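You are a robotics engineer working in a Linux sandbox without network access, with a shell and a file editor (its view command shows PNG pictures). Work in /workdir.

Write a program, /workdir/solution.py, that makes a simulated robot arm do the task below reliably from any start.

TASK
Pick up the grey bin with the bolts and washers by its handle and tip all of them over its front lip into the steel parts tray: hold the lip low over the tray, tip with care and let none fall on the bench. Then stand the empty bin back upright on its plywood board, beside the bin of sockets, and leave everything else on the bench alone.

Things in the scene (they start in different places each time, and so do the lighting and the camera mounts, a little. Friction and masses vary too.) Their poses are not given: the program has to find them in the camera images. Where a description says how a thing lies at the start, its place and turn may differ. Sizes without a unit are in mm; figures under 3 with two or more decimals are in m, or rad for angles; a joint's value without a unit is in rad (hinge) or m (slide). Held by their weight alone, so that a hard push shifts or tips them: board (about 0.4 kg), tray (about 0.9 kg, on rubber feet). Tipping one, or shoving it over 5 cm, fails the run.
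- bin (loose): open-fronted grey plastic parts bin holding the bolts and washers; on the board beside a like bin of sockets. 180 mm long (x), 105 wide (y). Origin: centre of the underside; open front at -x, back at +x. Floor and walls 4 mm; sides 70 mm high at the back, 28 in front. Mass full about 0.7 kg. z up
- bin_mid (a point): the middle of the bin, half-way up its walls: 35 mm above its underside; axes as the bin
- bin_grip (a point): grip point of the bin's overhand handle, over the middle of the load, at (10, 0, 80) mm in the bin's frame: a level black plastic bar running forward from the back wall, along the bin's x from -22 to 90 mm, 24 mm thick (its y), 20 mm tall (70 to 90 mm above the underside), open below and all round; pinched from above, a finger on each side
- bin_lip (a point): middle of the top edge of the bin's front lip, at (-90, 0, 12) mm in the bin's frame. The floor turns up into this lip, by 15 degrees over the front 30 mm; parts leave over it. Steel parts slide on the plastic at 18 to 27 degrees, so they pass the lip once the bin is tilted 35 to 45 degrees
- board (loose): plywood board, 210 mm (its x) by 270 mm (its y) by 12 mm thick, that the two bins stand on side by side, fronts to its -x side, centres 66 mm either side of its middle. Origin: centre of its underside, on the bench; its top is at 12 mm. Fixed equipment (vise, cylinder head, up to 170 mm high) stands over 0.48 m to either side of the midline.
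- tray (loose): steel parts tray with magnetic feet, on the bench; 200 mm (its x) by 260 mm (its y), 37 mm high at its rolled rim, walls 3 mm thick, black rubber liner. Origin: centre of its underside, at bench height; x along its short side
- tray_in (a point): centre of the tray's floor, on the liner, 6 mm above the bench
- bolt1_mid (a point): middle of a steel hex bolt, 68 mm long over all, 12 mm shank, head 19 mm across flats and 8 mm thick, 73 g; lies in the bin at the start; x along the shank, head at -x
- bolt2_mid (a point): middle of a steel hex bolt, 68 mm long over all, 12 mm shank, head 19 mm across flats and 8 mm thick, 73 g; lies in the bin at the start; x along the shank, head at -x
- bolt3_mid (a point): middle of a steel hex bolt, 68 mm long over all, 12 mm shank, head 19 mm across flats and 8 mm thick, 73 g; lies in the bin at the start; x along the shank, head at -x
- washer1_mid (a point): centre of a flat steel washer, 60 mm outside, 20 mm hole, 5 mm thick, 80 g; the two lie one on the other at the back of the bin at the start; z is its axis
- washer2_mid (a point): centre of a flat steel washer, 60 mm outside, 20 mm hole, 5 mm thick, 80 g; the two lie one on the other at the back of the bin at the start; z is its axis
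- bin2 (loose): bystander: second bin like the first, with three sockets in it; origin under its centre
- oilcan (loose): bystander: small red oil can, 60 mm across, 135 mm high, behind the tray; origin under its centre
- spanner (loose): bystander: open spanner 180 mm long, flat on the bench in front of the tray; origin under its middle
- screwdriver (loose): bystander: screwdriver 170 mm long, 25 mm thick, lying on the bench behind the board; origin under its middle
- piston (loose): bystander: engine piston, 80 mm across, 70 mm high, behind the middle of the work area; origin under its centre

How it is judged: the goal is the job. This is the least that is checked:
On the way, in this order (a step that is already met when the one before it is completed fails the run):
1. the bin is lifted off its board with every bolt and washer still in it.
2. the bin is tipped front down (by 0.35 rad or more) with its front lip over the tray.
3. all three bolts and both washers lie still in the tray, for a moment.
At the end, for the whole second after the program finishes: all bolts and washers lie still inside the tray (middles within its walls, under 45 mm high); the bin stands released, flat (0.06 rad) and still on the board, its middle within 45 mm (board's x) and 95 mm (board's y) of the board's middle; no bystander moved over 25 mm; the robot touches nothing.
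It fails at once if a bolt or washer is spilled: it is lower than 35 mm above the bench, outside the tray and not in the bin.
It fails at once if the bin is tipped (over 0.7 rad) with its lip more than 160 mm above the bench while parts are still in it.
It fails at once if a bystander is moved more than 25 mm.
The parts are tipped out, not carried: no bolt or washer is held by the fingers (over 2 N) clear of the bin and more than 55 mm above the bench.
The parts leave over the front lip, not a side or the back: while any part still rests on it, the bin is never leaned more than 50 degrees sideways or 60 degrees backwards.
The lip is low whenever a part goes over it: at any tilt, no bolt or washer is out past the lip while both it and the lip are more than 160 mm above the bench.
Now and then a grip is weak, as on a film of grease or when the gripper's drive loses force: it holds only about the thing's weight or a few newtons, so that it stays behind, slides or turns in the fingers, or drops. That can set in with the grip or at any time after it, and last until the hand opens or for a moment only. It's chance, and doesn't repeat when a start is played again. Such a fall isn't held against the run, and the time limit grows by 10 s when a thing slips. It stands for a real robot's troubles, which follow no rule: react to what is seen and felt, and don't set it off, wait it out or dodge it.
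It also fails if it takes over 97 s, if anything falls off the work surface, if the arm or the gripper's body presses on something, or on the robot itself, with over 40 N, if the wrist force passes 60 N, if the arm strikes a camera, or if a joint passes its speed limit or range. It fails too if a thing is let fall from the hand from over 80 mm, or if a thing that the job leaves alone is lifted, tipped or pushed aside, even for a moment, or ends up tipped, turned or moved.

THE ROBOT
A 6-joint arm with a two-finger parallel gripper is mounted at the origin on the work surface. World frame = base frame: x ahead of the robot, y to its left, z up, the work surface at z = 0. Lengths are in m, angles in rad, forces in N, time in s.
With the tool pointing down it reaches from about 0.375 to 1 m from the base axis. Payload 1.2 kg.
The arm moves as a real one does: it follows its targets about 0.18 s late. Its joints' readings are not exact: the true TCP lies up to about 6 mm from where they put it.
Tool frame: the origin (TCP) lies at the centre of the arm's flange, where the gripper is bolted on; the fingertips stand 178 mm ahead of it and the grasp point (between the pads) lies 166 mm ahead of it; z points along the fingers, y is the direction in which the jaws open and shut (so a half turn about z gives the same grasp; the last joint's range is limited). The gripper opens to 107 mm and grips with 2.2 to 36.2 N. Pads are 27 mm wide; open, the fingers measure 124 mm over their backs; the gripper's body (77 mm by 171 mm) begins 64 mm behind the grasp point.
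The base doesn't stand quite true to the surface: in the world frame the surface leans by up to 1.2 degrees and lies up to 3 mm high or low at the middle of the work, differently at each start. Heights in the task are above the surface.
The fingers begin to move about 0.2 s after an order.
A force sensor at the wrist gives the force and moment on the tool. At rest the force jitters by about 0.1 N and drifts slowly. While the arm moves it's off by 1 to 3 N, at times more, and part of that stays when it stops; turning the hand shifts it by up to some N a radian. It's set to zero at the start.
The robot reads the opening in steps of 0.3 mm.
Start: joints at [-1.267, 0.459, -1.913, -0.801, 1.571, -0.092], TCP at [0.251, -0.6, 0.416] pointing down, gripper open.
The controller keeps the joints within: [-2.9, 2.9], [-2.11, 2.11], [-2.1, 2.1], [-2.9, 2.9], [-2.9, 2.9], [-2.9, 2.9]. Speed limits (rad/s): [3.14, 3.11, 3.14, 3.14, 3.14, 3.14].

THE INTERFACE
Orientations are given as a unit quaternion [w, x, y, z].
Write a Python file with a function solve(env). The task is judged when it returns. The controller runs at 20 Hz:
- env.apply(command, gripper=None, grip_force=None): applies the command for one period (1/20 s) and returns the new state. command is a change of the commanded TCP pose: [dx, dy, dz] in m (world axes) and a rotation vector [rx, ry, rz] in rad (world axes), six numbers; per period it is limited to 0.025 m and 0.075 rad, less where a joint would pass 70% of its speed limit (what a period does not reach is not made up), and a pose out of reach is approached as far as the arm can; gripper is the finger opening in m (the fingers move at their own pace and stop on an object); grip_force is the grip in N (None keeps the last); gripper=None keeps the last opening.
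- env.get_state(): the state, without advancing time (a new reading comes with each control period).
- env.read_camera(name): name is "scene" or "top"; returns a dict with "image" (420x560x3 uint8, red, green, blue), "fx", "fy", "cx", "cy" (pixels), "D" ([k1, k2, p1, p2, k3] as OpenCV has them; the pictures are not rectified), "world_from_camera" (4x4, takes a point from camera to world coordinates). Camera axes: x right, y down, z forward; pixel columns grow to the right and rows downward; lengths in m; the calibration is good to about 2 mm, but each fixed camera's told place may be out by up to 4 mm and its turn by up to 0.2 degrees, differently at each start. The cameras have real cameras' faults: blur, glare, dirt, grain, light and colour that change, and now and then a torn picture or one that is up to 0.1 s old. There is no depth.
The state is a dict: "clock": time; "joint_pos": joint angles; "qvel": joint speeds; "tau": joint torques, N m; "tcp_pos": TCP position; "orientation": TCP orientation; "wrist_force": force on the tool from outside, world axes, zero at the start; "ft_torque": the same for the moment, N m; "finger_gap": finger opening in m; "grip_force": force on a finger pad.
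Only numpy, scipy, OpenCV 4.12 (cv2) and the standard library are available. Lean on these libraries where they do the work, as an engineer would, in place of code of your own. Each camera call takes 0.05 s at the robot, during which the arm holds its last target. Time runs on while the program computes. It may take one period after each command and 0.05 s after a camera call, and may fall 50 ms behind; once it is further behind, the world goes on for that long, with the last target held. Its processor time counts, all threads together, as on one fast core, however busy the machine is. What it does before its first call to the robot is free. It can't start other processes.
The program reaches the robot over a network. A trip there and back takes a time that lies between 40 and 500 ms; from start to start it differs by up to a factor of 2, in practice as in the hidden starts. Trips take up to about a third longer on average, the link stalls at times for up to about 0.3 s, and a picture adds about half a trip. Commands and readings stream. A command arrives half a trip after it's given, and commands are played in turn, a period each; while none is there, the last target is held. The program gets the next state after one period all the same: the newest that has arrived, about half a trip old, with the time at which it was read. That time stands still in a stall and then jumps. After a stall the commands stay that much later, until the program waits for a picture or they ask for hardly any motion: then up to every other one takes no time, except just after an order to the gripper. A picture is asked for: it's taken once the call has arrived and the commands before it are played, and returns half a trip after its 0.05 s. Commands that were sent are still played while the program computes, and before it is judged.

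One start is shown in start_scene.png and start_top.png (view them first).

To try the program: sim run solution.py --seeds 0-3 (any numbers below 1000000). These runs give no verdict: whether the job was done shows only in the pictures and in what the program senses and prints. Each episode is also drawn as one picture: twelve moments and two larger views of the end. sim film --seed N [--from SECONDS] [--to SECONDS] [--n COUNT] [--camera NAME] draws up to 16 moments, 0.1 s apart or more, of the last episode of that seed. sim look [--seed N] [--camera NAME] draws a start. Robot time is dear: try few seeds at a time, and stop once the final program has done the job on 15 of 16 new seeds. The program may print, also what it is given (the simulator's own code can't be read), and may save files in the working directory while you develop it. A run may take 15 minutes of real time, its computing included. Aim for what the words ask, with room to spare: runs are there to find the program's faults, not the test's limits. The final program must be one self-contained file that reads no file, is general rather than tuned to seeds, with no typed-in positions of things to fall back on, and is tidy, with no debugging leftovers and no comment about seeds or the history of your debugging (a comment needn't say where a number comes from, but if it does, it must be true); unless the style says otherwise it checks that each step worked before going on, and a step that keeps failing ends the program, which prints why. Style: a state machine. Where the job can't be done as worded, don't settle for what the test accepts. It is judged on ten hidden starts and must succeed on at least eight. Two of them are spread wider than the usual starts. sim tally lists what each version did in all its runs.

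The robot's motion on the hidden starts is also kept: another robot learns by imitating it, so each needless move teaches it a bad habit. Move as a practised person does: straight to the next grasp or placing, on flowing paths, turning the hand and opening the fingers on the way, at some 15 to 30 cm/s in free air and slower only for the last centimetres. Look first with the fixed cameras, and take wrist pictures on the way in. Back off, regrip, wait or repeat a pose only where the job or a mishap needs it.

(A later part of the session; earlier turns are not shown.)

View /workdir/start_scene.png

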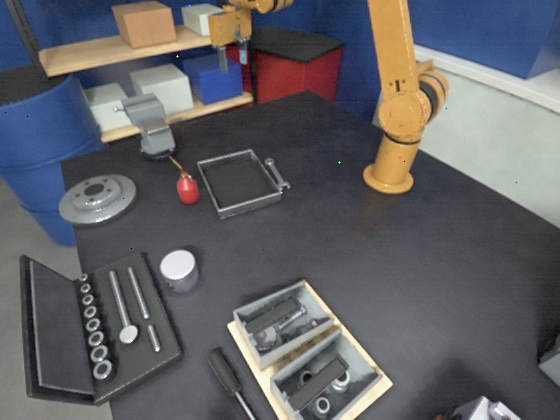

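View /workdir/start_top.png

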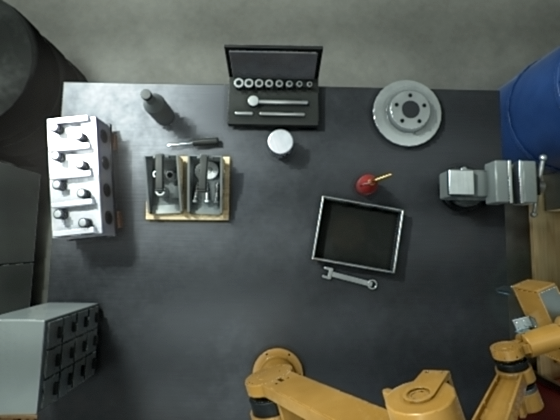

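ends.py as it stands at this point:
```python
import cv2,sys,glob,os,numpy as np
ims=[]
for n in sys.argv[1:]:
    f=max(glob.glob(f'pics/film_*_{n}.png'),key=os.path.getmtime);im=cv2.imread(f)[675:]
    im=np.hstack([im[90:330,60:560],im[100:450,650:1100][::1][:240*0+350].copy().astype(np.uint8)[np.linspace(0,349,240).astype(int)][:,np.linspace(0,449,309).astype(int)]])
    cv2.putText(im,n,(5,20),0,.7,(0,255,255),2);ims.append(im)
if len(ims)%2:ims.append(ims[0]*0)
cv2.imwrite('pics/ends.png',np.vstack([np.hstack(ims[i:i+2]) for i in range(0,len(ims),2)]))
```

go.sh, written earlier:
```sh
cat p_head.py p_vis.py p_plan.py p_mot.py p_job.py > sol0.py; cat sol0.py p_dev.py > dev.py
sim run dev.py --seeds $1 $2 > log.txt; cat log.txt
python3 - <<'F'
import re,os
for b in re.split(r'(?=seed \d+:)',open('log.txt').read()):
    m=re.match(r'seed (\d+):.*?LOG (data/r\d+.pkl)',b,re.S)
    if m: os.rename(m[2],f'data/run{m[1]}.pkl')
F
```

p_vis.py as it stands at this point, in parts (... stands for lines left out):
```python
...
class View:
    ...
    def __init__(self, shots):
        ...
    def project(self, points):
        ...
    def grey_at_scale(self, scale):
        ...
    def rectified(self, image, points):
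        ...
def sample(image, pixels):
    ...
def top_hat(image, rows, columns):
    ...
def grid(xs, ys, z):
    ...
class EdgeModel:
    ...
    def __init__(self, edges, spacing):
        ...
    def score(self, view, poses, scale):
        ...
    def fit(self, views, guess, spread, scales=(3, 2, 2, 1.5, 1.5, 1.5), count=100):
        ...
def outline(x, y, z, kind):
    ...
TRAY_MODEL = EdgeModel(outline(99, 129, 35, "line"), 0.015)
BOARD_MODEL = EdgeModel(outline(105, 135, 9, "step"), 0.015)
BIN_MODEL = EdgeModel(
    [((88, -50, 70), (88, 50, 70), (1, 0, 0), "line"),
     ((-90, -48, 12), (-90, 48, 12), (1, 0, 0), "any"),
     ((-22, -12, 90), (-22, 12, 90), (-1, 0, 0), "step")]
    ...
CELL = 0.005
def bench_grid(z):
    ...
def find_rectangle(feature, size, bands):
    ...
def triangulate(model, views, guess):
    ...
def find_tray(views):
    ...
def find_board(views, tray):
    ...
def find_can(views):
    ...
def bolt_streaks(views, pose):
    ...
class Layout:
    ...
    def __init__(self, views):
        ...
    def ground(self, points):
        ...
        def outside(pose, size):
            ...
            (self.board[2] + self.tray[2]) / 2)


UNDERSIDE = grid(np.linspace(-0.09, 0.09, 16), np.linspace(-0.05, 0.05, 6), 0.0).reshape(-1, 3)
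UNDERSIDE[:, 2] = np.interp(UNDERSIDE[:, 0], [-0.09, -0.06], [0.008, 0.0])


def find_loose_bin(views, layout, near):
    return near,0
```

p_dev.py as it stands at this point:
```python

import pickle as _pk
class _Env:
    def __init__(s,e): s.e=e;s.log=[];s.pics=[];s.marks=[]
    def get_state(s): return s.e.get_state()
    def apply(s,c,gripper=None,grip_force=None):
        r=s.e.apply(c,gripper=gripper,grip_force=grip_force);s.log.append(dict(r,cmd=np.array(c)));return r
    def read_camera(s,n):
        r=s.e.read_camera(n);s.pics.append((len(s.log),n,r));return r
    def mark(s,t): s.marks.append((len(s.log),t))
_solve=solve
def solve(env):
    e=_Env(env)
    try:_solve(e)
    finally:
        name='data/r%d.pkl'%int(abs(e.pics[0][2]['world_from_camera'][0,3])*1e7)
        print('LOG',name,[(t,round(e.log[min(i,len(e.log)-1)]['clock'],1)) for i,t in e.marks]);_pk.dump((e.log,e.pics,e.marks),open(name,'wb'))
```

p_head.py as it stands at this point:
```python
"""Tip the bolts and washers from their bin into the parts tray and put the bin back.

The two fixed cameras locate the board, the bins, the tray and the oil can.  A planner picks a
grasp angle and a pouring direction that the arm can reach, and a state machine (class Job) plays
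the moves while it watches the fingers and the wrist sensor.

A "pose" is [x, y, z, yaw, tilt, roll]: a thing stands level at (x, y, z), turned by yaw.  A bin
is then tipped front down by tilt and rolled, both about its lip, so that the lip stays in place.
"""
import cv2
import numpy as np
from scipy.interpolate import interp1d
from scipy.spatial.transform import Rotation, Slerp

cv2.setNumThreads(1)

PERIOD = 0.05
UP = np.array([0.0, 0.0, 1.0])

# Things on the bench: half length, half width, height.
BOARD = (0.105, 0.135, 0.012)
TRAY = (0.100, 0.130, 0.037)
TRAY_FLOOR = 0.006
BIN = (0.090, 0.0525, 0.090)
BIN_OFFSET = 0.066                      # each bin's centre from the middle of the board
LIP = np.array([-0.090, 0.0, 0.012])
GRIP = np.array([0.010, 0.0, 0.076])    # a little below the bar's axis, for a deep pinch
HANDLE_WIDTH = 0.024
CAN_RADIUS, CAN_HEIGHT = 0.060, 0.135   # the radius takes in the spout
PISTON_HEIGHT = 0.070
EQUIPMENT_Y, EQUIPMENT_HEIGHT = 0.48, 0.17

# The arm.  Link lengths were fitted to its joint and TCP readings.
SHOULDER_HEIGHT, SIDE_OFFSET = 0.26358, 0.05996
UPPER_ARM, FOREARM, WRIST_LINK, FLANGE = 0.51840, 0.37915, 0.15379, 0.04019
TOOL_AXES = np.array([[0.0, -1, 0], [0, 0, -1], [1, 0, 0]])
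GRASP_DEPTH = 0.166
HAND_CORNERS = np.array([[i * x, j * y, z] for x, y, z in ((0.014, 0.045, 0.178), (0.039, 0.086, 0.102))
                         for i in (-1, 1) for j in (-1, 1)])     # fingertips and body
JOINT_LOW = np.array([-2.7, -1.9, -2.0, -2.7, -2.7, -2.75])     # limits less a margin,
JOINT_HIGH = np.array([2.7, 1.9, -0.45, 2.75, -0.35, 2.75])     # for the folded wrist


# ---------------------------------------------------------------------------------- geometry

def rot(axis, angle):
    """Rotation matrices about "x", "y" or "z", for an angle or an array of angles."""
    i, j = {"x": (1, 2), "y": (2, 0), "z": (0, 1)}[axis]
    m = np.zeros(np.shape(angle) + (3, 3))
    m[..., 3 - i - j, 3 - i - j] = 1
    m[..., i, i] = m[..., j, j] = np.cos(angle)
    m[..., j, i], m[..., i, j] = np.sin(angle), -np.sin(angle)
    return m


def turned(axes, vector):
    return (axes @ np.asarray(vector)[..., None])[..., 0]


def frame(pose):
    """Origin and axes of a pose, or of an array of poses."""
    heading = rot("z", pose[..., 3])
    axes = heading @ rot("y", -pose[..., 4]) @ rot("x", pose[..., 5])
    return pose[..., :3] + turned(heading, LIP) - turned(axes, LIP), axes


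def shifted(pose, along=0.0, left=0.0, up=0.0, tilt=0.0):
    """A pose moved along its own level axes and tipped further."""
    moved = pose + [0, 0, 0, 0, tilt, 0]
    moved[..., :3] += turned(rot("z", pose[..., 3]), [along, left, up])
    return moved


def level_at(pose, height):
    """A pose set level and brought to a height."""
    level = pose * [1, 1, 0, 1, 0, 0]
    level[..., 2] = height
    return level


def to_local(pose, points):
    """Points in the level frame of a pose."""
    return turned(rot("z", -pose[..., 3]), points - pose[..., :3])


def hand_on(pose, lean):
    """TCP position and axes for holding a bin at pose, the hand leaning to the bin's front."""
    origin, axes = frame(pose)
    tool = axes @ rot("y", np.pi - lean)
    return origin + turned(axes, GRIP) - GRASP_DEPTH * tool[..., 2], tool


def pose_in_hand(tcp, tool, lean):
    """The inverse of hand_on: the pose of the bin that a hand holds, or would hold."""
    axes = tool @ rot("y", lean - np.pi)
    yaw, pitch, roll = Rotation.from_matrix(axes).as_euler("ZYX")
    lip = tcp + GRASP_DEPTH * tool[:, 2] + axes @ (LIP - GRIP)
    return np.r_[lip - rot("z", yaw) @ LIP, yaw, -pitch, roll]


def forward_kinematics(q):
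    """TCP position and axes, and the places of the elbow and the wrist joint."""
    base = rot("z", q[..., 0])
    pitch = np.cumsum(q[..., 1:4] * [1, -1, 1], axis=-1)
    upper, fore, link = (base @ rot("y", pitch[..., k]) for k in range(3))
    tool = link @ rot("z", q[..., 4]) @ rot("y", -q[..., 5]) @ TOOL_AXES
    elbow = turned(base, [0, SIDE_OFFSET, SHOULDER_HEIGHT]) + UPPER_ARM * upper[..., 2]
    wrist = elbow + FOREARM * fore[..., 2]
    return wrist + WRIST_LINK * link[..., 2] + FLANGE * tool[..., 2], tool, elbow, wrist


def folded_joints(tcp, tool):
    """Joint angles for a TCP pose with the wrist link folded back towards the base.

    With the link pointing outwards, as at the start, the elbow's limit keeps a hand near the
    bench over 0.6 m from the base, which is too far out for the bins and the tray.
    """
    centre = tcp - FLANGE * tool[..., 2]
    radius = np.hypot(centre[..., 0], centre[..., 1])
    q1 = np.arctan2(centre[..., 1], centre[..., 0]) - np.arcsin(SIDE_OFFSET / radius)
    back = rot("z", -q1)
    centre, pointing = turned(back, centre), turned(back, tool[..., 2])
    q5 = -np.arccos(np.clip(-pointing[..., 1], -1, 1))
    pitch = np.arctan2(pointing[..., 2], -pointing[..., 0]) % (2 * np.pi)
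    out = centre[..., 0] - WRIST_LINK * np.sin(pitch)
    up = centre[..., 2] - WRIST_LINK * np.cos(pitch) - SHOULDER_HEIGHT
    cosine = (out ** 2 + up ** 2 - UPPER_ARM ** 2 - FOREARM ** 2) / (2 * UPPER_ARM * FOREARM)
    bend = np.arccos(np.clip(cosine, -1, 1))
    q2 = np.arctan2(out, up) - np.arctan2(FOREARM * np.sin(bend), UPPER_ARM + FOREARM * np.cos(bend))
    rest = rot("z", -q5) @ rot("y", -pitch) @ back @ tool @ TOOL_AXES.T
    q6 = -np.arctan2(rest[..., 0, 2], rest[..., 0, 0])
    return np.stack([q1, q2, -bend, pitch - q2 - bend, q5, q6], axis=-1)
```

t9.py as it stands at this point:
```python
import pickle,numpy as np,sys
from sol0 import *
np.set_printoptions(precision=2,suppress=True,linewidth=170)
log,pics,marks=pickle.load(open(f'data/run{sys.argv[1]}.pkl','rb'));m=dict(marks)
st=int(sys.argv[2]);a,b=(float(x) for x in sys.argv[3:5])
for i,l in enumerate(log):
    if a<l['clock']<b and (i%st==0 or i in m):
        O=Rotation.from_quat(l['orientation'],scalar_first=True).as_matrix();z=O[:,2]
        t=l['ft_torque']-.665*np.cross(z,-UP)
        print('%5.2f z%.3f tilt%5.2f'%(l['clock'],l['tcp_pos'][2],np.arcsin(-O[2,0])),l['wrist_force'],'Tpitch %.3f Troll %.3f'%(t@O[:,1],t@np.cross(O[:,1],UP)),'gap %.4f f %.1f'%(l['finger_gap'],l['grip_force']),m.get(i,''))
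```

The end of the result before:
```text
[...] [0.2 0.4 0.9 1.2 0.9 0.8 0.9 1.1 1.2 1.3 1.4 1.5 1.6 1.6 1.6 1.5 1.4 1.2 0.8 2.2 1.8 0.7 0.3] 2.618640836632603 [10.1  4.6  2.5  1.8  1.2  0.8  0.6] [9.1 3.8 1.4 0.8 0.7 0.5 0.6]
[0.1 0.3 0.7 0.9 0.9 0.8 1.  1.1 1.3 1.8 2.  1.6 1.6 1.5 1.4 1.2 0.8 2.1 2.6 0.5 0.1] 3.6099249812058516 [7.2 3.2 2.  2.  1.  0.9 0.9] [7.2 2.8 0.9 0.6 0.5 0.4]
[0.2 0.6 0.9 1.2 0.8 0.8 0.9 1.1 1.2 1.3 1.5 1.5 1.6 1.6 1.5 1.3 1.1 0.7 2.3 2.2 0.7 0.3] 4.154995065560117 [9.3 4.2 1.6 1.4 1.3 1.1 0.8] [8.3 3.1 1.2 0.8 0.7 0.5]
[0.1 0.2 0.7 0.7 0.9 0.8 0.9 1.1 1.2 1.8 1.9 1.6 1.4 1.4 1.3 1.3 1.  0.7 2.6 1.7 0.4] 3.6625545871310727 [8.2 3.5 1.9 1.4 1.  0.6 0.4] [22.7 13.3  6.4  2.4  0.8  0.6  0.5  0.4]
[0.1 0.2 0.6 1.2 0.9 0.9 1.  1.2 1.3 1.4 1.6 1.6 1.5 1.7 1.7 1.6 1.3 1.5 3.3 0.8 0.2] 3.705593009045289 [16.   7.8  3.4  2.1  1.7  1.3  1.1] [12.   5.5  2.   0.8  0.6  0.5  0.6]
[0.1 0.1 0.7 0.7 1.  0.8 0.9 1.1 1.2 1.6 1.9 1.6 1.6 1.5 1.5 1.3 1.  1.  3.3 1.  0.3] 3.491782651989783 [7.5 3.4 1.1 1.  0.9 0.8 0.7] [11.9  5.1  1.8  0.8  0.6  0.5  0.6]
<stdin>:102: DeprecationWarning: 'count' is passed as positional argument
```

```bash
cd /workdir; cat > p_job.py <<'E'
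# ----------------------------------------------------------------------------- state machine

OPEN_GAP = 0.074
FIRM_GRIP = 36.0
LIGHT_GRIP = 12.0       # lets the handle slide in the fingers if the bin meets the ground early
LANDING = 0.055         # the last part of a descent, made with the light grip
PARTS_WEIGHT = 3.72
MAX_VISITS = 4
TIME_LIMIT = 92.0


class Job:
    """The state machine.  Each state is a method that returns the next state, or None to end.

    survey > reach > grasp > carry > pour > bring_back > set_down > release

    A bin that slips is put down at the nearest safe place (rescue).  After that, or after a
    fall (dropped), the cameras look for it (find) and the job goes on from reach.
    """

    def __init__(self, env):
        self.arm = Arm(env)
        self.layout = None
        self.rest = None            # where the bin stands, or is about to be stood
        self.lean = 0.0
        self.over = None            # the pouring pose
        self.path = None            # what is left of a move that runs on into the next state
        self.free_force = 0.0       # vertical wrist force with an empty hand
        self.full_force = None      # and with the full bin
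        self.level_forces = []      # readings from the present level flight
        self.pours = 0
        self.emptied = False
        self.shaky = False          # the bin may not sit in the hand as it was grasped

    def run(self):
        state, visits = self.survey, Counter()
        while state is not None:
            visits[state] += 1
            if visits[state] > MAX_VISITS:
                state = self.give_up(f"'{state.__name__}' keeps failing")
            elif self.arm.state["clock"] > TIME_LIMIT:
                state = self.give_up("out of time")
            else:
                state = state()

    # States on the way

    def survey(self):
        self.layout = Layout(self.arm.look())
        if self.layout.doubt:
            return self.note(self.layout.doubt, self.survey)
        self.rest = self.layout.bin
        return self.plan()

    def reach(self):
        arm = self.arm
        if arm.joints[4] > 0 and arm.state["joint_pos"][4] > 0:
            path = swing_in(arm.joints, self.rest, self.lean)
        else:
            legs = [(shifted(self.rest, up=HOVER), 0, 0), (self.rest, 0.35, 1.2)]
            path = hand_on(blend(self.target(), legs), self.lean)
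        trouble = arm.follow(*path, self.watch_arm, gap=OPEN_GAP)
        if trouble:
            arm.settle()
            return self.note(trouble, self.reach)
        return self.grasp

    def grasp(self):
        arm = self.arm
        arm.step(gap=0.0, force=FIRM_GRIP)
        arm.wait_for(lambda: arm.state["finger_gap"] < OPEN_GAP - 0.005, 1.5)
        self.free_force = np.mean([state["wrist_force"][2] for state in arm.readings[-4:]])
        firm = arm.wait_for(lambda: arm.state["grip_force"] > 0.8 * FIRM_GRIP, 1.0)
        on_handle = abs(arm.state["finger_gap"] - HANDLE_WIDTH) < 0.004
        if firm and on_handle:
            self.shaky = False
            return self.bring_back if self.emptied else self.carry
        self.open_hand()
        if on_handle:
            return self.note("the grip is weak", self.grasp)
        return self.note("the fingers missed the handle", self.find)

    def carry(self):
        height = carry_height(self.layout, self.rest, self.over)
        early, full, raised = pour_poses(self.over)
        path = blend(self.rest, [(level_at(self.rest, height), 0, 1.0),
                                 (level_at(self.over, height), 0.35, 0),
                                 (early, 0.5, 1.3), (full, 0.4, 2.8), (raised, 0.3, 0.8)])
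        tipping = np.flatnonzero(path[:, 4] < EARLY_TILT)[-1]
        self.path, self.level_forces = path[tipping:], []
        trouble = self.move_held(path[:tipping])
        if self.pours == 0 and len(self.level_forces) >= 5:
            self.full_force = np.mean(self.level_forces)
        return self.mishap(trouble) if trouble else self.pour

    def pour(self):
        self.pours += 1
        trouble = self.move_held(self.path)
        return self.mishap(trouble) if trouble else self.bring_back

    def bring_back(self):
        def watch():
            if not self.emptied and len(self.level_forces) == 5 and self.weight_left() > 0.8:
                return "parts are still in the bin"
            return self.watch_bin()

        self.level_forces = []
        trouble = self.move_held(self.way_to(self.layout.bin, 1.2), watch)
        if trouble:
            return self.mishap(trouble)
        self.emptied = self.emptied or self.weight_left() < 0
        self.rest = self.layout.bin
        return self.set_down

    def set_down(self):
        arm = self.arm

        def supported():
            return arm.state["wrist_force"][2] > self.free_force - 0.5

        def watch():
            if arm.state["finger_gap"] < HANDLE_WIDTH - 0.006:
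                return "the bin left the fingers"
            if arm.state["wrist_force"][2] > self.free_force + 4 and self.held()[2] > self.rest[2] + 0.006:
                return "the bin touched down early"
            return None

        trouble = arm.follow(*hand_on(self.path, self.lean), watch, force=LIGHT_GRIP)
        if not trouble:
            arm.wait_for(lambda: watch() or arm.lag() < 0.003, 1.0)
            trouble = watch()
        if not trouble and not arm.wait_for(supported, 0.2):
            creep = np.array([shifted(self.rest, up=-depth) for depth in np.arange(1, 25) * 0.0005])
            if not arm.follow(*hand_on(creep, self.lean), supported):
                trouble = "no support is felt under the bin"
        self.shaky = self.shaky or bool(trouble)
        return self.note(trouble, self.release) if trouble else self.release

    def release(self):
        if not self.open_hand():
            return self.note("the fingers did not open", self.release)
        if self.shaky:
            return self.find
        if not self.emptied:
            return self.note("the bin still weighs too much", self.grasp)
        self.move([(shifted(self.rest, up=0.07), 0, 0)])
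        return self.finish()

    # States after a mishap

    def rescue(self):
        """Take a slipping bin to the tray or to its board, whichever is nearer."""
        here, tray = self.target(), self.layout.tray
        in_tray = shifted(tray, up=TRAY_FLOOR + 0.008)
        in_tray[3] += np.copysign(np.pi / 2, here[3] - tray[3])
        self.rest = min((in_tray, self.layout.bin), key=lambda pose: np.linalg.norm((pose - here)[:2]))
        self.shaky = True
        trouble = self.move_held(self.way_to(self.rest, 2.2), self.watch_fall)
        return self.mishap(trouble) if trouble else self.set_down

    def dropped(self):
        """A bin that stayed behind is grasped again where it stands; one that fell is sought."""
        lost_at = self.rest_after_fall
        stayed = np.linalg.norm((lost_at - self.rest)[:2]) < 0.01 and lost_at[2] < self.rest[2] + 0.05
        self.open_hand()
        if stayed and not self.shaky:
            return self.reach
        self.rest = lost_at
        return self.find

    def find(self):
        """Swing the arm out of both cameras' way and locate the bin."""
        here, layout = self.target(), self.layout
        bearing = max(np.arctan2(self.rest[1], self.rest[0]) - 0.75, -1.35)
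        aside = np.array([0.48 * np.cos(bearing), 0.48 * np.sin(bearing), 0.15, 0, 0, 0])
        if np.linalg.norm((aside - here)[:2]) > 0.02:
            self.move([(level_at(here, aside[2]), 0, 0), (aside, 0.3, 0)])
        self.arm.settle()
        pose = find_loose_bin(self.arm.look(), layout, self.rest)
        if pose is None:
            return self.note("no upright bin is seen", self.find)
        self.rest = pose
        offset = abs(to_local(layout.bin, pose[:3]))
        if self.emptied and (offset < [0.02, 0.015, 0.008]).all() and abs(pose[3] - layout.bin[3]) < 0.15:
            return self.finish()
        return self.plan()

    # Transitions

    def plan(self):
        self.lean, self.over, excess = plan_pour(self.layout, self.rest)
        if excess > 0.15:
            return self.give_up("the arm cannot reach both the bin and a pouring pose")
        return self.reach

    def mishap(self, trouble):
        self.arm.wait_for(lambda: False, 0)
        return self.note(trouble, self.dropped if self.watch_fall() else self.rescue)

    def note(self, trouble, state):
        print(f"{self.arm.state['clock']:.1f} s: {trouble}; next: {state.__name__}")
        return state

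    @staticmethod
    def finish():
        print("done: the parts are tipped out and the bin is back on its board")

    @staticmethod
    def give_up(reason):
        print(f"stopped: {reason}")

    # Moves

    def target(self):
        return pose_in_hand(self.arm.tcp, self.arm.tool, self.lean)

    def move(self, legs):
        self.arm.follow(*hand_on(blend(self.target(), legs), self.lean))

    def move_held(self, path, watch=None):
        return self.arm.follow(*hand_on(path, self.lean), watch or self.watch_bin)

    def way_to(self, place, sink_seconds):
        """The path that takes the bin to just above a place.  The landing is left in self.path."""
        here = self.target()
        legs = [(place, 0.3, sink_seconds)]
        if np.linalg.norm((place - here)[:2]) > 0.01 or abs(place[3] - here[3]) > 0.1:
            height = carry_height(self.layout, here, place)
            legs = [(level_at(here, height), 0, 0), (level_at(place, height), 0.35, 0)] + legs
        path = blend(here, legs)
        landing = max(np.flatnonzero(path[:, 2] > place[2] + LANDING), default=0)
        self.path = path[landing:]
        return path[:landing]

    def open_hand(self):
        self.arm.step(gap=OPEN_GAP)
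        return self.arm.wait_for(lambda: self.arm.state["finger_gap"] > HANDLE_WIDTH + 0.02, 2.0)

    # Senses

    def held(self):
        """The pose of the bin by the arm's readings."""
        return pose_in_hand(*self.arm.hand(self.arm.state), self.lean)

    def weight_left(self):
        """By how many newtons the bin is too heavy to count as empty.

        The allowance for the sensor is less than one part at first, and wider once the bin has
        been tipped again, because the sensor drifts.
        """
        full = self.free_force - 6.9 if self.full_force is None else self.full_force
        allowance = 0.6 if self.pours == 1 else 1.4
        lost = np.mean(self.level_forces) - full if self.level_forces else 0.0
        return PARTS_WEIGHT - allowance - lost

    def watch_arm(self):
        return "the hand is off its path" if self.arm.stray() > 0.007 else None

    def watch_fall(self):
        if self.arm.state["finger_gap"] > HANDLE_WIDTH - 0.006:
            self.rest_after_fall = self.held()
            return None
        return "the bin left the fingers"

    def watch_bin(self):
        """Look for trouble with the held bin, and weigh it while it flies level."""
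        before, now = self.arm.readings[-2:]
        pose, force = self.held(), now["wrist_force"][2]
        if abs(pose[4]) < 0.08 and pose[2] > 0.08 and abs(now["tcp_pos"][2] - before["tcp_pos"][2]) < 0.003:
            self.level_forces.append(force)
        if self.watch_fall():
            return self.watch_fall()
        if max(before["grip_force"], now["grip_force"]) < 0.3 * FIRM_GRIP:
            return "the grip has gone weak"
        if force > self.free_force + 15:
            return "the bin presses on something"
        return None


def solve(env):
    Job(env).run()
E
sed -i 's/^import cv2$/from collections import Counter\n\nimport cv2/' p_head.py
python3 - <<'E'
s=open('p_vis.py').read()
s=s.replace('''def find_loose_bin(views, layout, near):
    return near,0
''','''def find_loose_bin(views, layout, near):
    return None
''')
open('p_vis.py','w').write(s)
s=open('p_dev.py').read()
s=s.replace('''        r=s.e.apply(''','''        if s.inj:
            st,t0,dur,f=s.inj[0];k=[i for i,t in s.marks if t==st]
            if k and len(s.log)>=k[0]+t0*20:
                if s.since is None:s.since=len(s.log);s.mark('INJ')
                grip_force=f
                if f==0:grip_force=None;gripper=0.05 if len(s.log)<s.since+6 else gripper if gripper is not None else 0.0
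                if len(s.log)>s.since+dur*20 or (gripper or 0)>.06:
                    s.inj=s.inj[1:];s.since=None;grip_force=36
        r=s.e.apply(''').replace("s.marks=[]","s.marks=[];s.since=None;s.inj=INJ")
s=s.replace("_solve=solve",'''for _n in 'survey reach grasp carry pour bring_back set_down release rescue dropped find'.split():
    def _w(f,n):
        def g(self):
            self.arm.env.mark(n);r=f(self)
            if n=='survey':print('plan',self.rest.round(3),self.layout.tray.round(3),self.lean,self.over.round(2))
            if n=='bring_back':print('left %.2f n=%d'%(self.weight_left(),len(self.level_forces)))
            if n=='find':print('found',self.rest.round(3));self.arm.env.finds.append((len(self.arm.env.pics),self._near,self.rest))
            return r
        def h(self):
            self._near=self.rest;return g(self)
        h.__name__=n;return h
    setattr(Job,_n,_w(getattr(Job,_n),_n))
_solve=solve''').replace("s.marks=[];","s.marks=[];s.finds=[];").replace("_pk.dump((e.log,e.pics,e.marks),","_pk.dump((e.log,e.pics,e.marks+[(-1,tuple(e.finds))]),")
open('p_dev.py','w').write(s)
s=open('go.sh').read()
s=s.replace('> dev.py','> dev.py; echo "INJ=${INJ:-[]}" >> dev.py')
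open('go.sh','w').write(s)
E
bash go.sh 7-12 --film
```

```text
seed 7: ran (21.24 s, 0.2 s of it while the program computed)
  peaks (forces smoothed over 0.04 s; joint_speed as a share of its limit): {'wrist_N': 8.12, 'joint_speed': 0.43}
  printed:
    plan [ 0.52   0.219  0.013 -0.135  0.     0.   ] [ 0.44  -0.198 -0.     0.158  0.     0.   ] 0.0 [ 0.47 -0.3   0.04 -1.28  0.    0.  ]
    left -0.76 n=45
    done: the parts are tipped out and the bin is back on its board
    LOG data/r3594162.pkl [('survey', 1.1), ('reach', 1.1), ('grasp', 6.5), ('carry', 7.1), ('pour', 10.7), ('bring_back', 13.9), ('set_down', 17.7), ('release', 18.7)]
seed 8: ran (21.83 s, 0.2 s of it while the program computed)
  peaks (forces smoothed over 0.04 s; joint_speed as a share of its limit): {'wrist_N': 7.91, 'joint_speed': 0.37}
  printed:
    plan [ 0.509 -0.351  0.009  0.078  0.     0.   ] [ 0.498  0.155 -0.001 -0.064  0.     0.   ] 0.0 [0.52 0.26 0.04 1.38 0.   0.  ]
    left -0.59 n=53
    done: the parts are tipped out and the bin is back on its board
    LOG data/r4101539.pkl [('survey', 0.9), ('reach', 0.9), ('grasp', 6.2), ('carry', 7.0), ('pour', 11.0), ('bring_back', 14.2), ('set_down', 18.4), ('release', 19.4)]
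seed 9: ran (21.69 s, 0.21 s of it while the program computed)
  peaks (forces smoothed over 0.04 s; joint_speed as a share of its limit): {'wrist_N': 15.01, 'joint_speed': 0.38}
  printed:
    plan [0.535 0.355 0.013 0.074 0.    0.   ] [ 0.577 -0.279  0.     0.208  0.     0.   ] 0.12 [ 0.63 -0.19  0.04  0.86  0.    0.  ]
    left -0.53 n=45
    done: the parts are tipped out and the bin is back on its board
    LOG data/r3968945.pkl [('survey', 1.0), ('reach', 1.0), ('grasp', 6.6), ('carry', 7.2), ('pour', 10.9), ('bring_back', 14.1), ('set_down', 17.7), ('release', 19.2)]
seed 10: ran (18.56 s, 0.2 s of it while the program computed)
  peaks (forces smoothed over 0.04 s; joint_speed as a share of its limit): {'wrist_N': 7.8, 'joint_speed': 0.47}
  printed:
    plan [ 0.521 -0.174  0.009 -0.146  0.     0.   ] [0.443 0.15  0.001 0.169 0.    0.   ] 0.0 [ 0.48  0.02  0.04 -1.27  0.    0.  ]
    left -0.06 n=18
    done: the parts are tipped out and the bin is back on its board
    LOG data/r4247922.pkl [('survey', 1.1), ('reach', 1.1), ('grasp', 6.3), ('carry', 7.0), ('pour', 9.5), ('bring_back', 12.6), ('set_down', 15.0), ('release', 16.1)]
seed 11: ran (18.04 s, 0.19 s of it while the program computed)
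  peaks (forces smoothed over 0.04 s; joint_speed as a share of its limit): {'wrist_N': 8.1, 'joint_speed': 0.52}
  printed:
    plan [ 0.529  0.041  0.011 -0.078  0.     0.   ] [ 0.462 -0.265 -0.001  0.192  0.     0.   ] 0.0 [ 0.52 -0.18  0.04  0.85  0.    0.  ]
    left -0.36 n=15
    done: the parts are tipped out and the bin is back on its board
    LOG data/r3694791.pkl [('survey', 1.1), ('reach', 1.1), ('grasp', 6.3), ('carry', 7.0), ('pour', 9.2), ('bring_back', 12.4), ('set_down', 14.5), ('release', 15.6)]
seed 12: ran (19.67 s, 0.2 s of it while the program computed)
  peaks (forces smoothed over 0.04 s; joint_speed as a share of its limit): {'wrist_N': 7.74, 'joint_speed': 0.36}
  printed:
    plan [ 0.498  0.119  0.012 -0.156  0.     0.   ] [ 0.524 -0.193  0.001 -0.195  0.     0.   ] 0.0 [ 0.51 -0.3   0.04 -1.63  0.    0.  ]
    left -0.54 n=35
    done: the parts are tipped out and the bin is back on its board
    LOG data/r3744796.pkl [('survey', 1.0), ('reach', 1.0), ('grasp', 6.2), ('carry', 6.8), ('pour', 9.9), ('bring_back', 13.1), ('set_down', 16.2), ('release', 17.2)]
seed 7 drawn, picture: /workdir/pics/film_33_7.png
seed 8 drawn, picture: /workdir/pics/film_33_8.png
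seed 9 drawn, picture: /workdir/pics/film_33_9.png
seed 10 drawn, picture: /workdir/pics/film_33_10.png
seed 11 drawn, picture: /workdir/pics/film_33_11.png
seed 12 drawn, picture: /workdir/pics/film_33_12.png
6 run
```

```bash
cd /workdir; python3 ends.py 7 8 9 10 11 12; sed -i 's/m=dict(marks)/m=dict(marks[:-1])/' t9.py; python3 t9.py 9 2 6.4 7.8;  python3 t9.py 9 2 17 21; python3 t9.py 10 2 7 16
```

View /workdir/pics/ends.png

```text
 6.48 z0.268 tilt 0.12 [-2.08 -0.98 -0.42] Tpitch 0.008 Troll 0.022 gap 0.0741 f 0.0 
 6.58 z0.261 tilt 0.12 [-2.66 -0.7  -0.64] Tpitch 0.003 Troll 0.023 gap 0.0741 f 0.0 grasp
 6.68 z0.257 tilt 0.12 [-2.63 -0.8  -0.59] Tpitch 0.001 Troll 0.021 gap 0.0741 f 0.0 
 6.78 z0.255 tilt 0.12 [-2.56 -1.04 -0.44] Tpitch -0.009 Troll 0.024 gap 0.0741 f 0.0 
 6.88 z0.255 tilt 0.12 [-2.65 -1.03 -0.16] Tpitch 0.003 Troll 0.018 gap 0.0706 f 0.0 
 6.99 z0.254 tilt 0.12 [-2.73 -1.1  -0.12] Tpitch -0.009 Troll 0.031 gap 0.0512 f 0.0 
 7.09 z0.254 tilt 0.12 [-2.66 -1.04 -0.16] Tpitch 0.006 Troll 0.019 gap 0.0306 f 0.0 
 7.18 z0.254 tilt 0.12 [-2.93 -1.2   1.51] Tpitch 0.018 Troll 0.029 gap 0.0240 f 35.8 carry
 7.29 z0.254 tilt 0.12 [-3.   -1.02  1.35] Tpitch 0.046 Troll 0.063 gap 0.0240 f 35.8 
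 7.39 z0.254 tilt 0.12 [-2.3  -0.35  0.65] Tpitch -0.108 Troll 0.180 gap 0.0240 f 35.8 
 7.49 z0.255 tilt 0.12 [-2.63 -1.2  -7.52] Tpitch 0.096 Troll 0.050 gap 0.0240 f 35.8 
 7.58 z0.261 tilt 0.12 [-3.25 -1.29 -7.54] Tpitch 0.221 Troll 0.002 gap 0.0240 f 35.8 
 7.68 z0.274 tilt 0.12 [-2.97 -1.2  -7.02] Tpitch 0.152 Troll 0.024 gap 0.0240 f 35.8 
 7.78 z0.290 tilt 0.12 [-2.87 -0.89 -6.84] Tpitch 0.155 Troll 0.031 gap 0.0240 f 35.8 
17.08 z0.374 tilt 0.12 [-1.97 -1.28 -2.93] Tpitch 0.080 Troll 0.043 gap 0.0237 f 36.0 
17.18 z0.373 tilt 0.12 [-2.66 -1.16 -2.37] Tpitch 0.096 Troll 0.060 gap 0.0237 f 36.0 
17.28 z0.373 tilt 0.12 [-2.51 -1.41 -2.85] Tpitch 0.090 Troll 0.055 gap 0.0237 f 36.0 
17.38 z0.373 tilt 0.12 [-2.92 -1.06 -2.74] Tpitch 0.091 Troll 0.058 gap 0.0237 f 36.0 
17.49 z0.371 tilt 0.12 [-2.96 -0.99 -2.07] Tpitch 0.086 Troll 0.050 gap 0.0237 f 36.0 
17.58 z0.366 tilt 0.12 [-2.76 -1.14 -1.87] Tpitch 0.104 Troll 0.057 gap 0.0237 f 36.0 
17.68 z0.357 tilt 0.12 [-2.47 -1.12 -2.25] Tpitch 0.077 Troll 0.059 gap 0.0237 f 36.0 
17.73 z0.351 tilt 0.12 [-2.46 -1.   -2.04] Tpitch 0.071 Troll 0.046 gap 0.0237 f 36.0 set_down
17.79 z0.344 tilt 0.12 [-2.7  -1.07 -2.47] Tpitch 0.084 Troll 0.032 gap 0.0237 f 36.0 
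17.88 z0.331 tilt 0.12 [-2.57 -1.05 -2.7 ] Tpitch 0.077 Troll 0.023 gap 0.0240 f 12.0 
17.98 z0.316 tilt 0.12 [-2.21 -0.78 -2.62] Tpitch 0.082 Troll 0.018 gap 0.0240 f 12.0 
18.08 z0.301 tilt 0.12 [-2.84 -1.43 -2.67] Tpitch 0.081 Troll 0.027 gap 0.0240 f 12.0 
18.18 z0.287 tilt 0.12 [-3.   -0.81 -2.65] Tpitch 0.090 Troll 0.018 gap 0.0240 f 12.0 
18.28 z0.274 tilt 0.12 [-2.38 -0.75 -2.54] Tpitch 0.083 Troll 0.015 gap 0.0240 f 12.0 
18.39 z0.264 tilt 0.12 [-2.71 -1.01 -2.8 ] Tpitch 0.100 Troll 0.013 gap 0.0240 f 12.0 
18.48 z0.258 tilt 0.12 [-2.65 -1.06 -2.9 ] Tpitch 0.089 Troll 0.027 gap 0.0240 f 12.0 
18.58 z0.255 tilt 0.12 [-2.56 -0.97 -2.69] Tpitch 0.086 Troll 0.013 gap 0.0240 f 12.0 
18.68 z0.255 tilt 0.12 [-2.63 -1.13 -2.78] Tpitch 0.094 Troll 0.018 gap 0.0240 f 12.0 
18.78 z0.255 tilt 0.12 [-2.53 -1.13 -2.64] Tpitch 0.086 Troll 0.013 gap 0.0240 f 12.0 
18.89 z0.255 tilt 0.12 [-2.42 -0.62 -1.11] Tpitch 0.029 Troll 0.034 gap 0.0240 f 12.0 
18.99 z0.254 tilt 0.12 [-2.19  0.08  1.43] Tpitch -0.107 Troll 0.066 gap 0.0240 f 12.0 
19.08 z0.254 tilt 0.12 [-2.05  1.    5.44] Tpitch -0.233 Troll 0.152 gap 0.0240 f 12.0 
19.19 z0.254 tilt 0.12 [-2.73  0.31 10.76] Tpitch -0.230 Troll 0.077 gap 0.0240 f 12.0 
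19.23 z0.254 tilt 0.12 [-2.76  0.37 11.71] Tpitch -0.245 Troll 0.074 gap 0.0240 f 12.0 release
19.29 z0.254 tilt 0.12 [-3.04  0.18 13.28] Tpitch -0.247 Troll 0.085 gap 0.0240 f 12.0 
19.39 z0.254 tilt 0.12 [-3.26  0.05 14.62] Tpitch -0.203 Troll 0.059 gap 0.0240 f 12.0 
19.48 z0.254 tilt 0.12 [-3.35  0.02 14.89] Tpitch -0.210 Troll 0.055 gap 0.0240 f 12.0 
19.59 z0.251 tilt 0.12 [-2.82 -1.19 -0.15] Tpitch -0.009 Troll 0.020 gap 0.0369 f 0.0 
19.68 z0.250 tilt 0.12 [-2.57 -1.09 -0.29] Tpitch 0.001 Troll 0.020 gap 0.0553 f 0.0 
19.78 z0.250 tilt 0.12 [-2.52 -0.94  0.03] Tpitch 0.003 Troll 0.019 gap 0.0710 f 0.0 
19.89 z0.250 tilt 0.12 [-2.53 -1.02 -0.5 ] Tpitch -0.001 Troll 0.022 gap 0.0738 f 0.0 
19.99 z0.254 tilt 0.12 [-2.96 -0.83 -0.89] Tpitch 0.006 Troll 0.019 gap 0.0741 f 0.0 
20.08 z0.265 tilt 0.12 [-2.55 -1.04 -1.7 ] Tpitch 0.002 Troll 0.021 gap 0.0741 f 0.0 
20.19 z0.284 tilt 0.12 [-1.94 -1.   -0.45] Tpitch 0.004 Troll 0.026 gap 0.0741 f 0.0 
20.28 z0.300 tilt 0.12 [-2.11 -0.83 -0.21] Tpitch -0.004 Troll 0.027 gap 0.0741 f 0.0 
 7.08 z0.251 tilt 0.00 [3.98 1.54 2.56] Tpitch -0.314 Troll 0.502 gap 0.0240 f 36.0 
 7.17 z0.251 tilt 0.00 [4.35 1.95 2.98] Tpitch -0.371 Troll 0.604 gap 0.0240 f 36.0 
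 7.27 z0.251 tilt 0.00 [4.37 1.93 0.53] Tpitch -0.368 Troll 0.657 gap 0.0240 f 36.0 
 7.37 z0.253 tilt-0.00 [ 1.7  -0.11 -8.07] Tpitch 0.081 Troll -0.111 gap 0.0240 f 36.0 
 7.47 z0.259 tilt-0.00 [ 1.52  1.23 -8.1 ] Tpitch 0.150 Troll 0.030 gap 0.0240 f 36.0 
 7.58 z0.271 tilt-0.00 [ 1.44  0.52 -7.54] Tpitch 0.093 Troll 0.024 gap 0.0240 f 36.0 
 7.67 z0.283 tilt-0.00 [ 2.34  0.31 -7.09] Tpitch 0.089 Troll 0.024 gap 0.0240 f 36.0 
 7.77 z0.296 tilt 0.00 [ 1.81  0.33 -6.9 ] Tpitch 0.102 Troll 0.013 gap 0.0240 f 36.0 
 7.87 z0.309 tilt 0.00 [ 2.05  0.34 -6.78] Tpitch 0.085 Troll 0.011 gap 0.0240 f 36.0 
 7.97 z0.321 tilt 0.00 [ 1.46 -0.75 -6.84] Tpitch 0.130 Troll -0.056 gap 0.0240 f 36.0 
 8.07 z0.329 tilt 0.00 [ 2.27  0.05 -6.54] Tpitch 0.063 Troll -0.073 gap 0.0240 f 36.0 
 8.17 z0.334 tilt 0.00 [ 1.78  0.57 -6.12] Tpitch 0.112 Troll -0.050 gap 0.0240 f 36.0 
 8.28 z0.337 tilt 0.00 [ 1.82  0.02 -6.76] Tpitch 0.060 Troll -0.040 gap 0.0240 f 36.0 
 8.38 z0.337 tilt 0.00 [ 2.2   0.23 -7.03] Tpitch 0.075 Troll -0.044 gap 0.0240 f 36.0 
 8.47 z0.337 tilt 0.00 [ 2.54 -0.32 -6.66] Tpitch 0.081 Troll -0.030 gap 0.0240 f 36.0 
 8.57 z0.338 tilt 0.00 [ 2.25 -0.05 -6.71] Tpitch 0.089 Troll -0.019 gap 0.0240 f 36.0 
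 8.68 z0.338 tilt 0.00 [ 1.96 -0.36 -6.87] Tpitch 0.111 Troll -0.017 gap 0.0240 f 36.0 
 8.77 z0.337 tilt 0.00 [ 1.98 -0.2  -7.79] Tpitch 0.124 Troll -0.013 gap 0.0240 f 36.0 
 8.87 z0.337 tilt 0.01 [ 1.54 -0.   -7.49] Tpitch 0.160 Troll -0.023 gap 0.0240 f 36.0 
 8.97 z0.335 tilt 0.03 [ 1.89  0.23 -7.04] Tpitch 0.213 Troll -0.023 gap 0.0240 f 36.0 
 9.07 z0.333 tilt 0.05 [ 1.76 -0.44 -6.97] Tpitch 0.265 Troll -0.036 gap 0.0240 f 36.0 
 9.17 z0.330 tilt 0.08 [ 2.25  0.33 -6.46] Tpitch 0.325 Troll -0.041 gap 0.0240 f 36.0 
 9.27 z0.327 tilt 0.11 [ 1.89 -0.58 -7.31] Tpitch 0.388 Troll -0.057 gap 0.0240 f 36.0 
 9.38 z0.323 tilt 0.15 [ 2.03 -0.48 -6.97] Tpitch 0.383 Troll -0.049 gap 0.0240 f 36.0 
 9.47 z0.319 tilt 0.18 [ 2.08 -1.44 -7.36] Tpitch 0.417 Troll -0.058 gap 0.0240 f 36.0 pour
 9.57 z0.314 tilt 0.22 [ 2.13 -0.82 -7.27] Tpitch 0.467 Troll -0.061 gap 0.0240 f 36.0 
 9.68 z0.310 tilt 0.25 [ 2.22 -0.62 -7.07] Tpitch 0.514 Troll -0.058 gap 0.0240 f 36.0 
 9.77 z0.307 tilt 0.28 [ 2.11 -1.11 -6.85] Tpitch 0.528 Troll -0.046 gap 0.0240 f 36.0 
 9.88 z0.304 tilt 0.31 [ 1.99 -0.67 -6.7 ] Tpitch 0.624 Troll -0.039 gap 0.0240 f 36.0 
 9.97 z0.303 tilt 0.34 [ 2.21 -0.92 -6.82] Tpitch 0.615 Troll -0.050 gap 0.0240 f 36.0 
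10.07 z0.302 tilt 0.36 [ 1.98 -1.33 -6.84] Tpitch 0.594 Troll -0.049 gap 0.0240 f 36.0 
10.18 z0.302 tilt 0.39 [ 2.21 -0.98 -6.61] Tpitch 0.605 Troll -0.050 gap 0.0240 f 36.0 
10.27 z0.302 tilt 0.41 [ 2.17 -1.32 -5.67] Tpitch 0.578 Troll -0.009 gap 0.0240 f 36.0 
10.38 z0.301 tilt 0.45 [ 3.53 -1.36 -6.13] Tpitch 0.507 Troll 0.127 gap 0.0240 f 36.0 
10.47 z0.301 tilt 0.47 [ 2.19 -0.57 -6.65] Tpitch 0.604 Troll 0.105 gap 0.0240 f 36.0 
10.57 z0.300 tilt 0.51 [ 2.32 -1.68 -5.47] Tpitch 0.507 Troll -0.087 gap 0.0240 f 36.0 
10.68 z0.299 tilt 0.55 [ 2.27 -1.74 -4.15] Tpitch 0.444 Troll -0.013 gap 0.0240 f 36.0 
10.78 z0.298 tilt 0.58 [ 2.07 -1.61 -3.19] Tpitch 0.453 Troll -0.043 gap 0.0240 f 36.0 
10.88 z0.296 tilt 0.62 [ 1.76 -1.14 -3.86] Tpitch 0.572 Troll -0.051 gap 0.0240 f 36.0 
10.97 z0.294 tilt 0.65 [ 2.62 -0.88 -3.09] Tpitch 0.524 Troll -0.079 gap 0.0240 f 36.0 
11.07 z0.292 tilt 0.69 [ 2.11 -1.59 -3.  ] Tpitch 0.538 Troll -0.059 gap 0.0240 f 36.0 
11.17 z0.290 tilt 0.72 [ 2.48 -1.21 -2.65] Tpitch 0.578 Troll -0.061 gap 0.0240 f 36.0 
11.28 z0.286 tilt 0.76 [ 2.28 -1.2  -2.75] Tpitch 0.606 Troll -0.050 gap 0.0240 f 36.0 
11.37 z0.284 tilt 0.79 [ 2.2  -1.32 -2.61] Tpitch 0.633 Troll -0.053 gap 0.0240 f 36.0 
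11.47 z0.281 tilt 0.82 [ 2.57 -1.03 -2.9 ] Tpitch 0.649 Troll -0.061 gap 0.0240 f 36.0 
11.57 z0.278 tilt 0.85 [ 2.63 -1.12 -2.65] Tpitch 0.668 Troll -0.047 gap 0.0240 f 36.0 
11.67 z0.275 tilt 0.88 [ 2.13 -0.94 -2.92] Tpitch 0.674 Troll -0.049 gap 0.0240 f 36.0 
11.76 z0.272 tilt 0.90 [ 2.22 -1.13 -2.77] Tpitch 0.687 Troll -0.039 gap 0.0240 f 36.0 
11.86 z0.270 tilt 0.92 [ 2.18 -1.18 -2.5 ] Tpitch 0.694 Troll -0.044 gap 0.0240 f 36.0 
11.97 z0.268 tilt 0.93 [ 2.62 -1.17 -2.74] Tpitch 0.714 Troll -0.039 gap 0.0240 f 36.0 
12.07 z0.266 tilt 0.95 [ 2.47 -0.73 -3.02] Tpitch 0.730 Troll -0.034 gap 0.0240 f 36.0 
12.17 z0.267 tilt 0.95 [ 2.54 -1.17 -2.4 ] Tpitch 0.709 Troll -0.023 gap 0.0240 f 36.0 
12.27 z0.269 tilt 0.96 [ 2.38 -1.31 -2.99] Tpitch 0.760 Troll -0.045 gap 0.0240 f 36.0 
12.37 z0.274 tilt 0.96 [ 2.58 -0.74 -2.53] Tpitch 0.740 Troll -0.037 gap 0.0240 f 36.0 
12.47 z0.280 tilt 0.96 [ 2.06 -0.95 -2.01] Tpitch 0.710 Troll -0.033 gap 0.0240 f 36.0 
12.57 z0.286 tilt 0.96 [ 2.   -1.08 -2.42] Tpitch 0.708 Troll -0.033 gap 0.0240 f 36.0 
12.62 z0.288 tilt 0.96 [ 2.22 -1.06 -2.35] Tpitch 0.711 Troll -0.045 gap 0.0240 f 36.0 bring_back
12.68 z0.290 tilt 0.96 [ 2.63 -1.19 -2.57] Tpitch 0.689 Troll -0.050 gap 0.0240 f 36.0 
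12.77 z0.293 tilt 0.96 [ 2.56 -0.9  -2.32] Tpitch 0.706 Troll -0.035 gap 0.0240 f 36.0 
12.88 z0.295 tilt 0.95 [ 2.44 -0.91 -2.43] Tpitch 0.697 Troll -0.038 gap 0.0240 f 36.0 
12.96 z0.297 tilt 0.93 [ 2.52 -0.47 -2.41] Tpitch 0.755 Troll -0.040 gap 0.0240 f 36.0 
12.96 z0.297 tilt 0.93 [ 2.52 -0.47 -2.41] Tpitch 0.755 Troll -0.040 gap 0.0240 f 36.0 
13.18 z0.314 tilt 0.83 [ 2.38 -1.07 -2.25] Tpitch 0.575 Troll -0.048 gap 0.0240 f 36.0 
13.27 z0.319 tilt 0.79 [ 2.51 -0.19 -2.74] Tpitch 0.635 Troll -0.036 gap 0.0240 f 36.0 
13.37 z0.324 tilt 0.73 [ 1.82  0.04 -2.7 ] Tpitch 0.680 Troll -0.026 gap 0.0240 f 36.0 
13.47 z0.333 tilt 0.63 [ 2.54 -1.49 -2.5 ] Tpitch 0.562 Troll -0.044 gap 0.0240 f 36.0 
13.57 z0.341 tilt 0.53 [ 2.75 -1.13 -2.94] Tpitch 0.475 Troll -0.036 gap 0.0240 f 36.0 
13.67 z0.346 tilt 0.41 [ 2.34 -0.73 -3.01] Tpitch 0.371 Troll -0.056 gap 0.0240 f 36.0 
13.77 z0.348 tilt 0.30 [ 2.18 -0.97 -3.36] Tpitch 0.322 Troll -0.054 gap 0.0240 f 36.0 
13.88 z0.347 tilt 0.20 [ 2.35 -0.51 -3.59] Tpitch 0.255 Troll -0.050 gap 0.0240 f 36.0 
13.97 z0.344 tilt 0.12 [ 1.48 -0.67 -3.53] Tpitch 0.212 Troll -0.047 gap 0.0240 f 36.0 
14.07 z0.341 tilt 0.06 [ 1.94 -1.15 -3.6 ] Tpitch 0.162 Troll -0.038 gap 0.0240 f 36.0 
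14.17 z0.339 tilt 0.03 [ 2.28 -1.28 -3.8 ] Tpitch 0.133 Troll -0.042 gap 0.0240 f 36.0 
14.27 z0.338 tilt 0.01 [ 2.28  0.22 -3.75] Tpitch 0.123 Troll -0.042 gap 0.0240 f 36.0 
14.36 z0.338 tilt 0.01 [ 1.9   0.27 -3.18] Tpitch 0.123 Troll -0.025 gap 0.0240 f 36.0 
14.47 z0.338 tilt 0.00 [ 2.77 -0.46 -3.91] Tpitch 0.118 Troll -0.028 gap 0.0240 f 36.0 
14.57 z0.338 tilt 0.00 [ 2.26  0.41 -3.45] Tpitch 0.104 Troll -0.028 gap 0.0240 f 36.0 
14.68 z0.338 tilt 0.00 [ 2.26  0.37 -4.09] Tpitch 0.089 Troll -0.027 gap 0.0240 f 36.0 
14.78 z0.338 tilt 0.00 [ 1.92  0.72 -4.26] Tpitch 0.092 Troll -0.031 gap 0.0240 f 36.0 
14.87 z0.338 tilt 0.00 [ 2.18  0.49 -3.08] Tpitch 0.093 Troll -0.039 gap 0.0240 f 36.0 
14.97 z0.337 tilt 0.00 [ 2.14  0.24 -3.12] Tpitch 0.084 Troll -0.055 gap 0.0240 f 36.0 set_down
15.07 z0.333 tilt 0.00 [ 2.44 -0.18 -2.54] Tpitch 0.052 Troll -0.050 gap 0.0240 f 36.0 
15.18 z0.327 tilt-0.00 [ 2.04  0.27 -3.  ] Tpitch 0.083 Troll -0.010 gap 0.0240 f 12.0 
15.28 z0.319 tilt 0.00 [ 1.67  0.7  -3.53] Tpitch 0.108 Troll -0.012 gap 0.0240 f 12.0 
15.38 z0.309 tilt 0.00 [ 1.97  0.63 -2.9 ] Tpitch 0.091 Troll -0.001 gap 0.0240 f 12.0 
15.47 z0.299 tilt 0.00 [ 1.59  0.9  -3.  ] Tpitch 0.107 Troll 0.001 gap 0.0240 f 12.0 
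15.57 z0.288 tilt-0.00 [ 2.28  0.52 -3.45] Tpitch 0.105 Troll 0.005 gap 0.0240 f 12.0 
15.68 z0.276 tilt-0.00 [ 1.47  0.18 -2.81] Tpitch 0.102 Troll 0.004 gap 0.0240 f 12.0 
15.77 z0.268 tilt-0.00 [ 1.89 -0.02 -3.15] Tpitch 0.111 Troll 0.007 gap 0.0240 f 12.0 
15.87 z0.260 tilt-0.00 [ 2.49  0.61 -3.54] Tpitch 0.105 Troll 0.000 gap 0.0240 f 12.0 
15.97 z0.255 tilt-0.00 [ 1.82  0.42 -3.34] Tpitch 0.099 Troll 0.006 gap 0.0240 f 12.0
```

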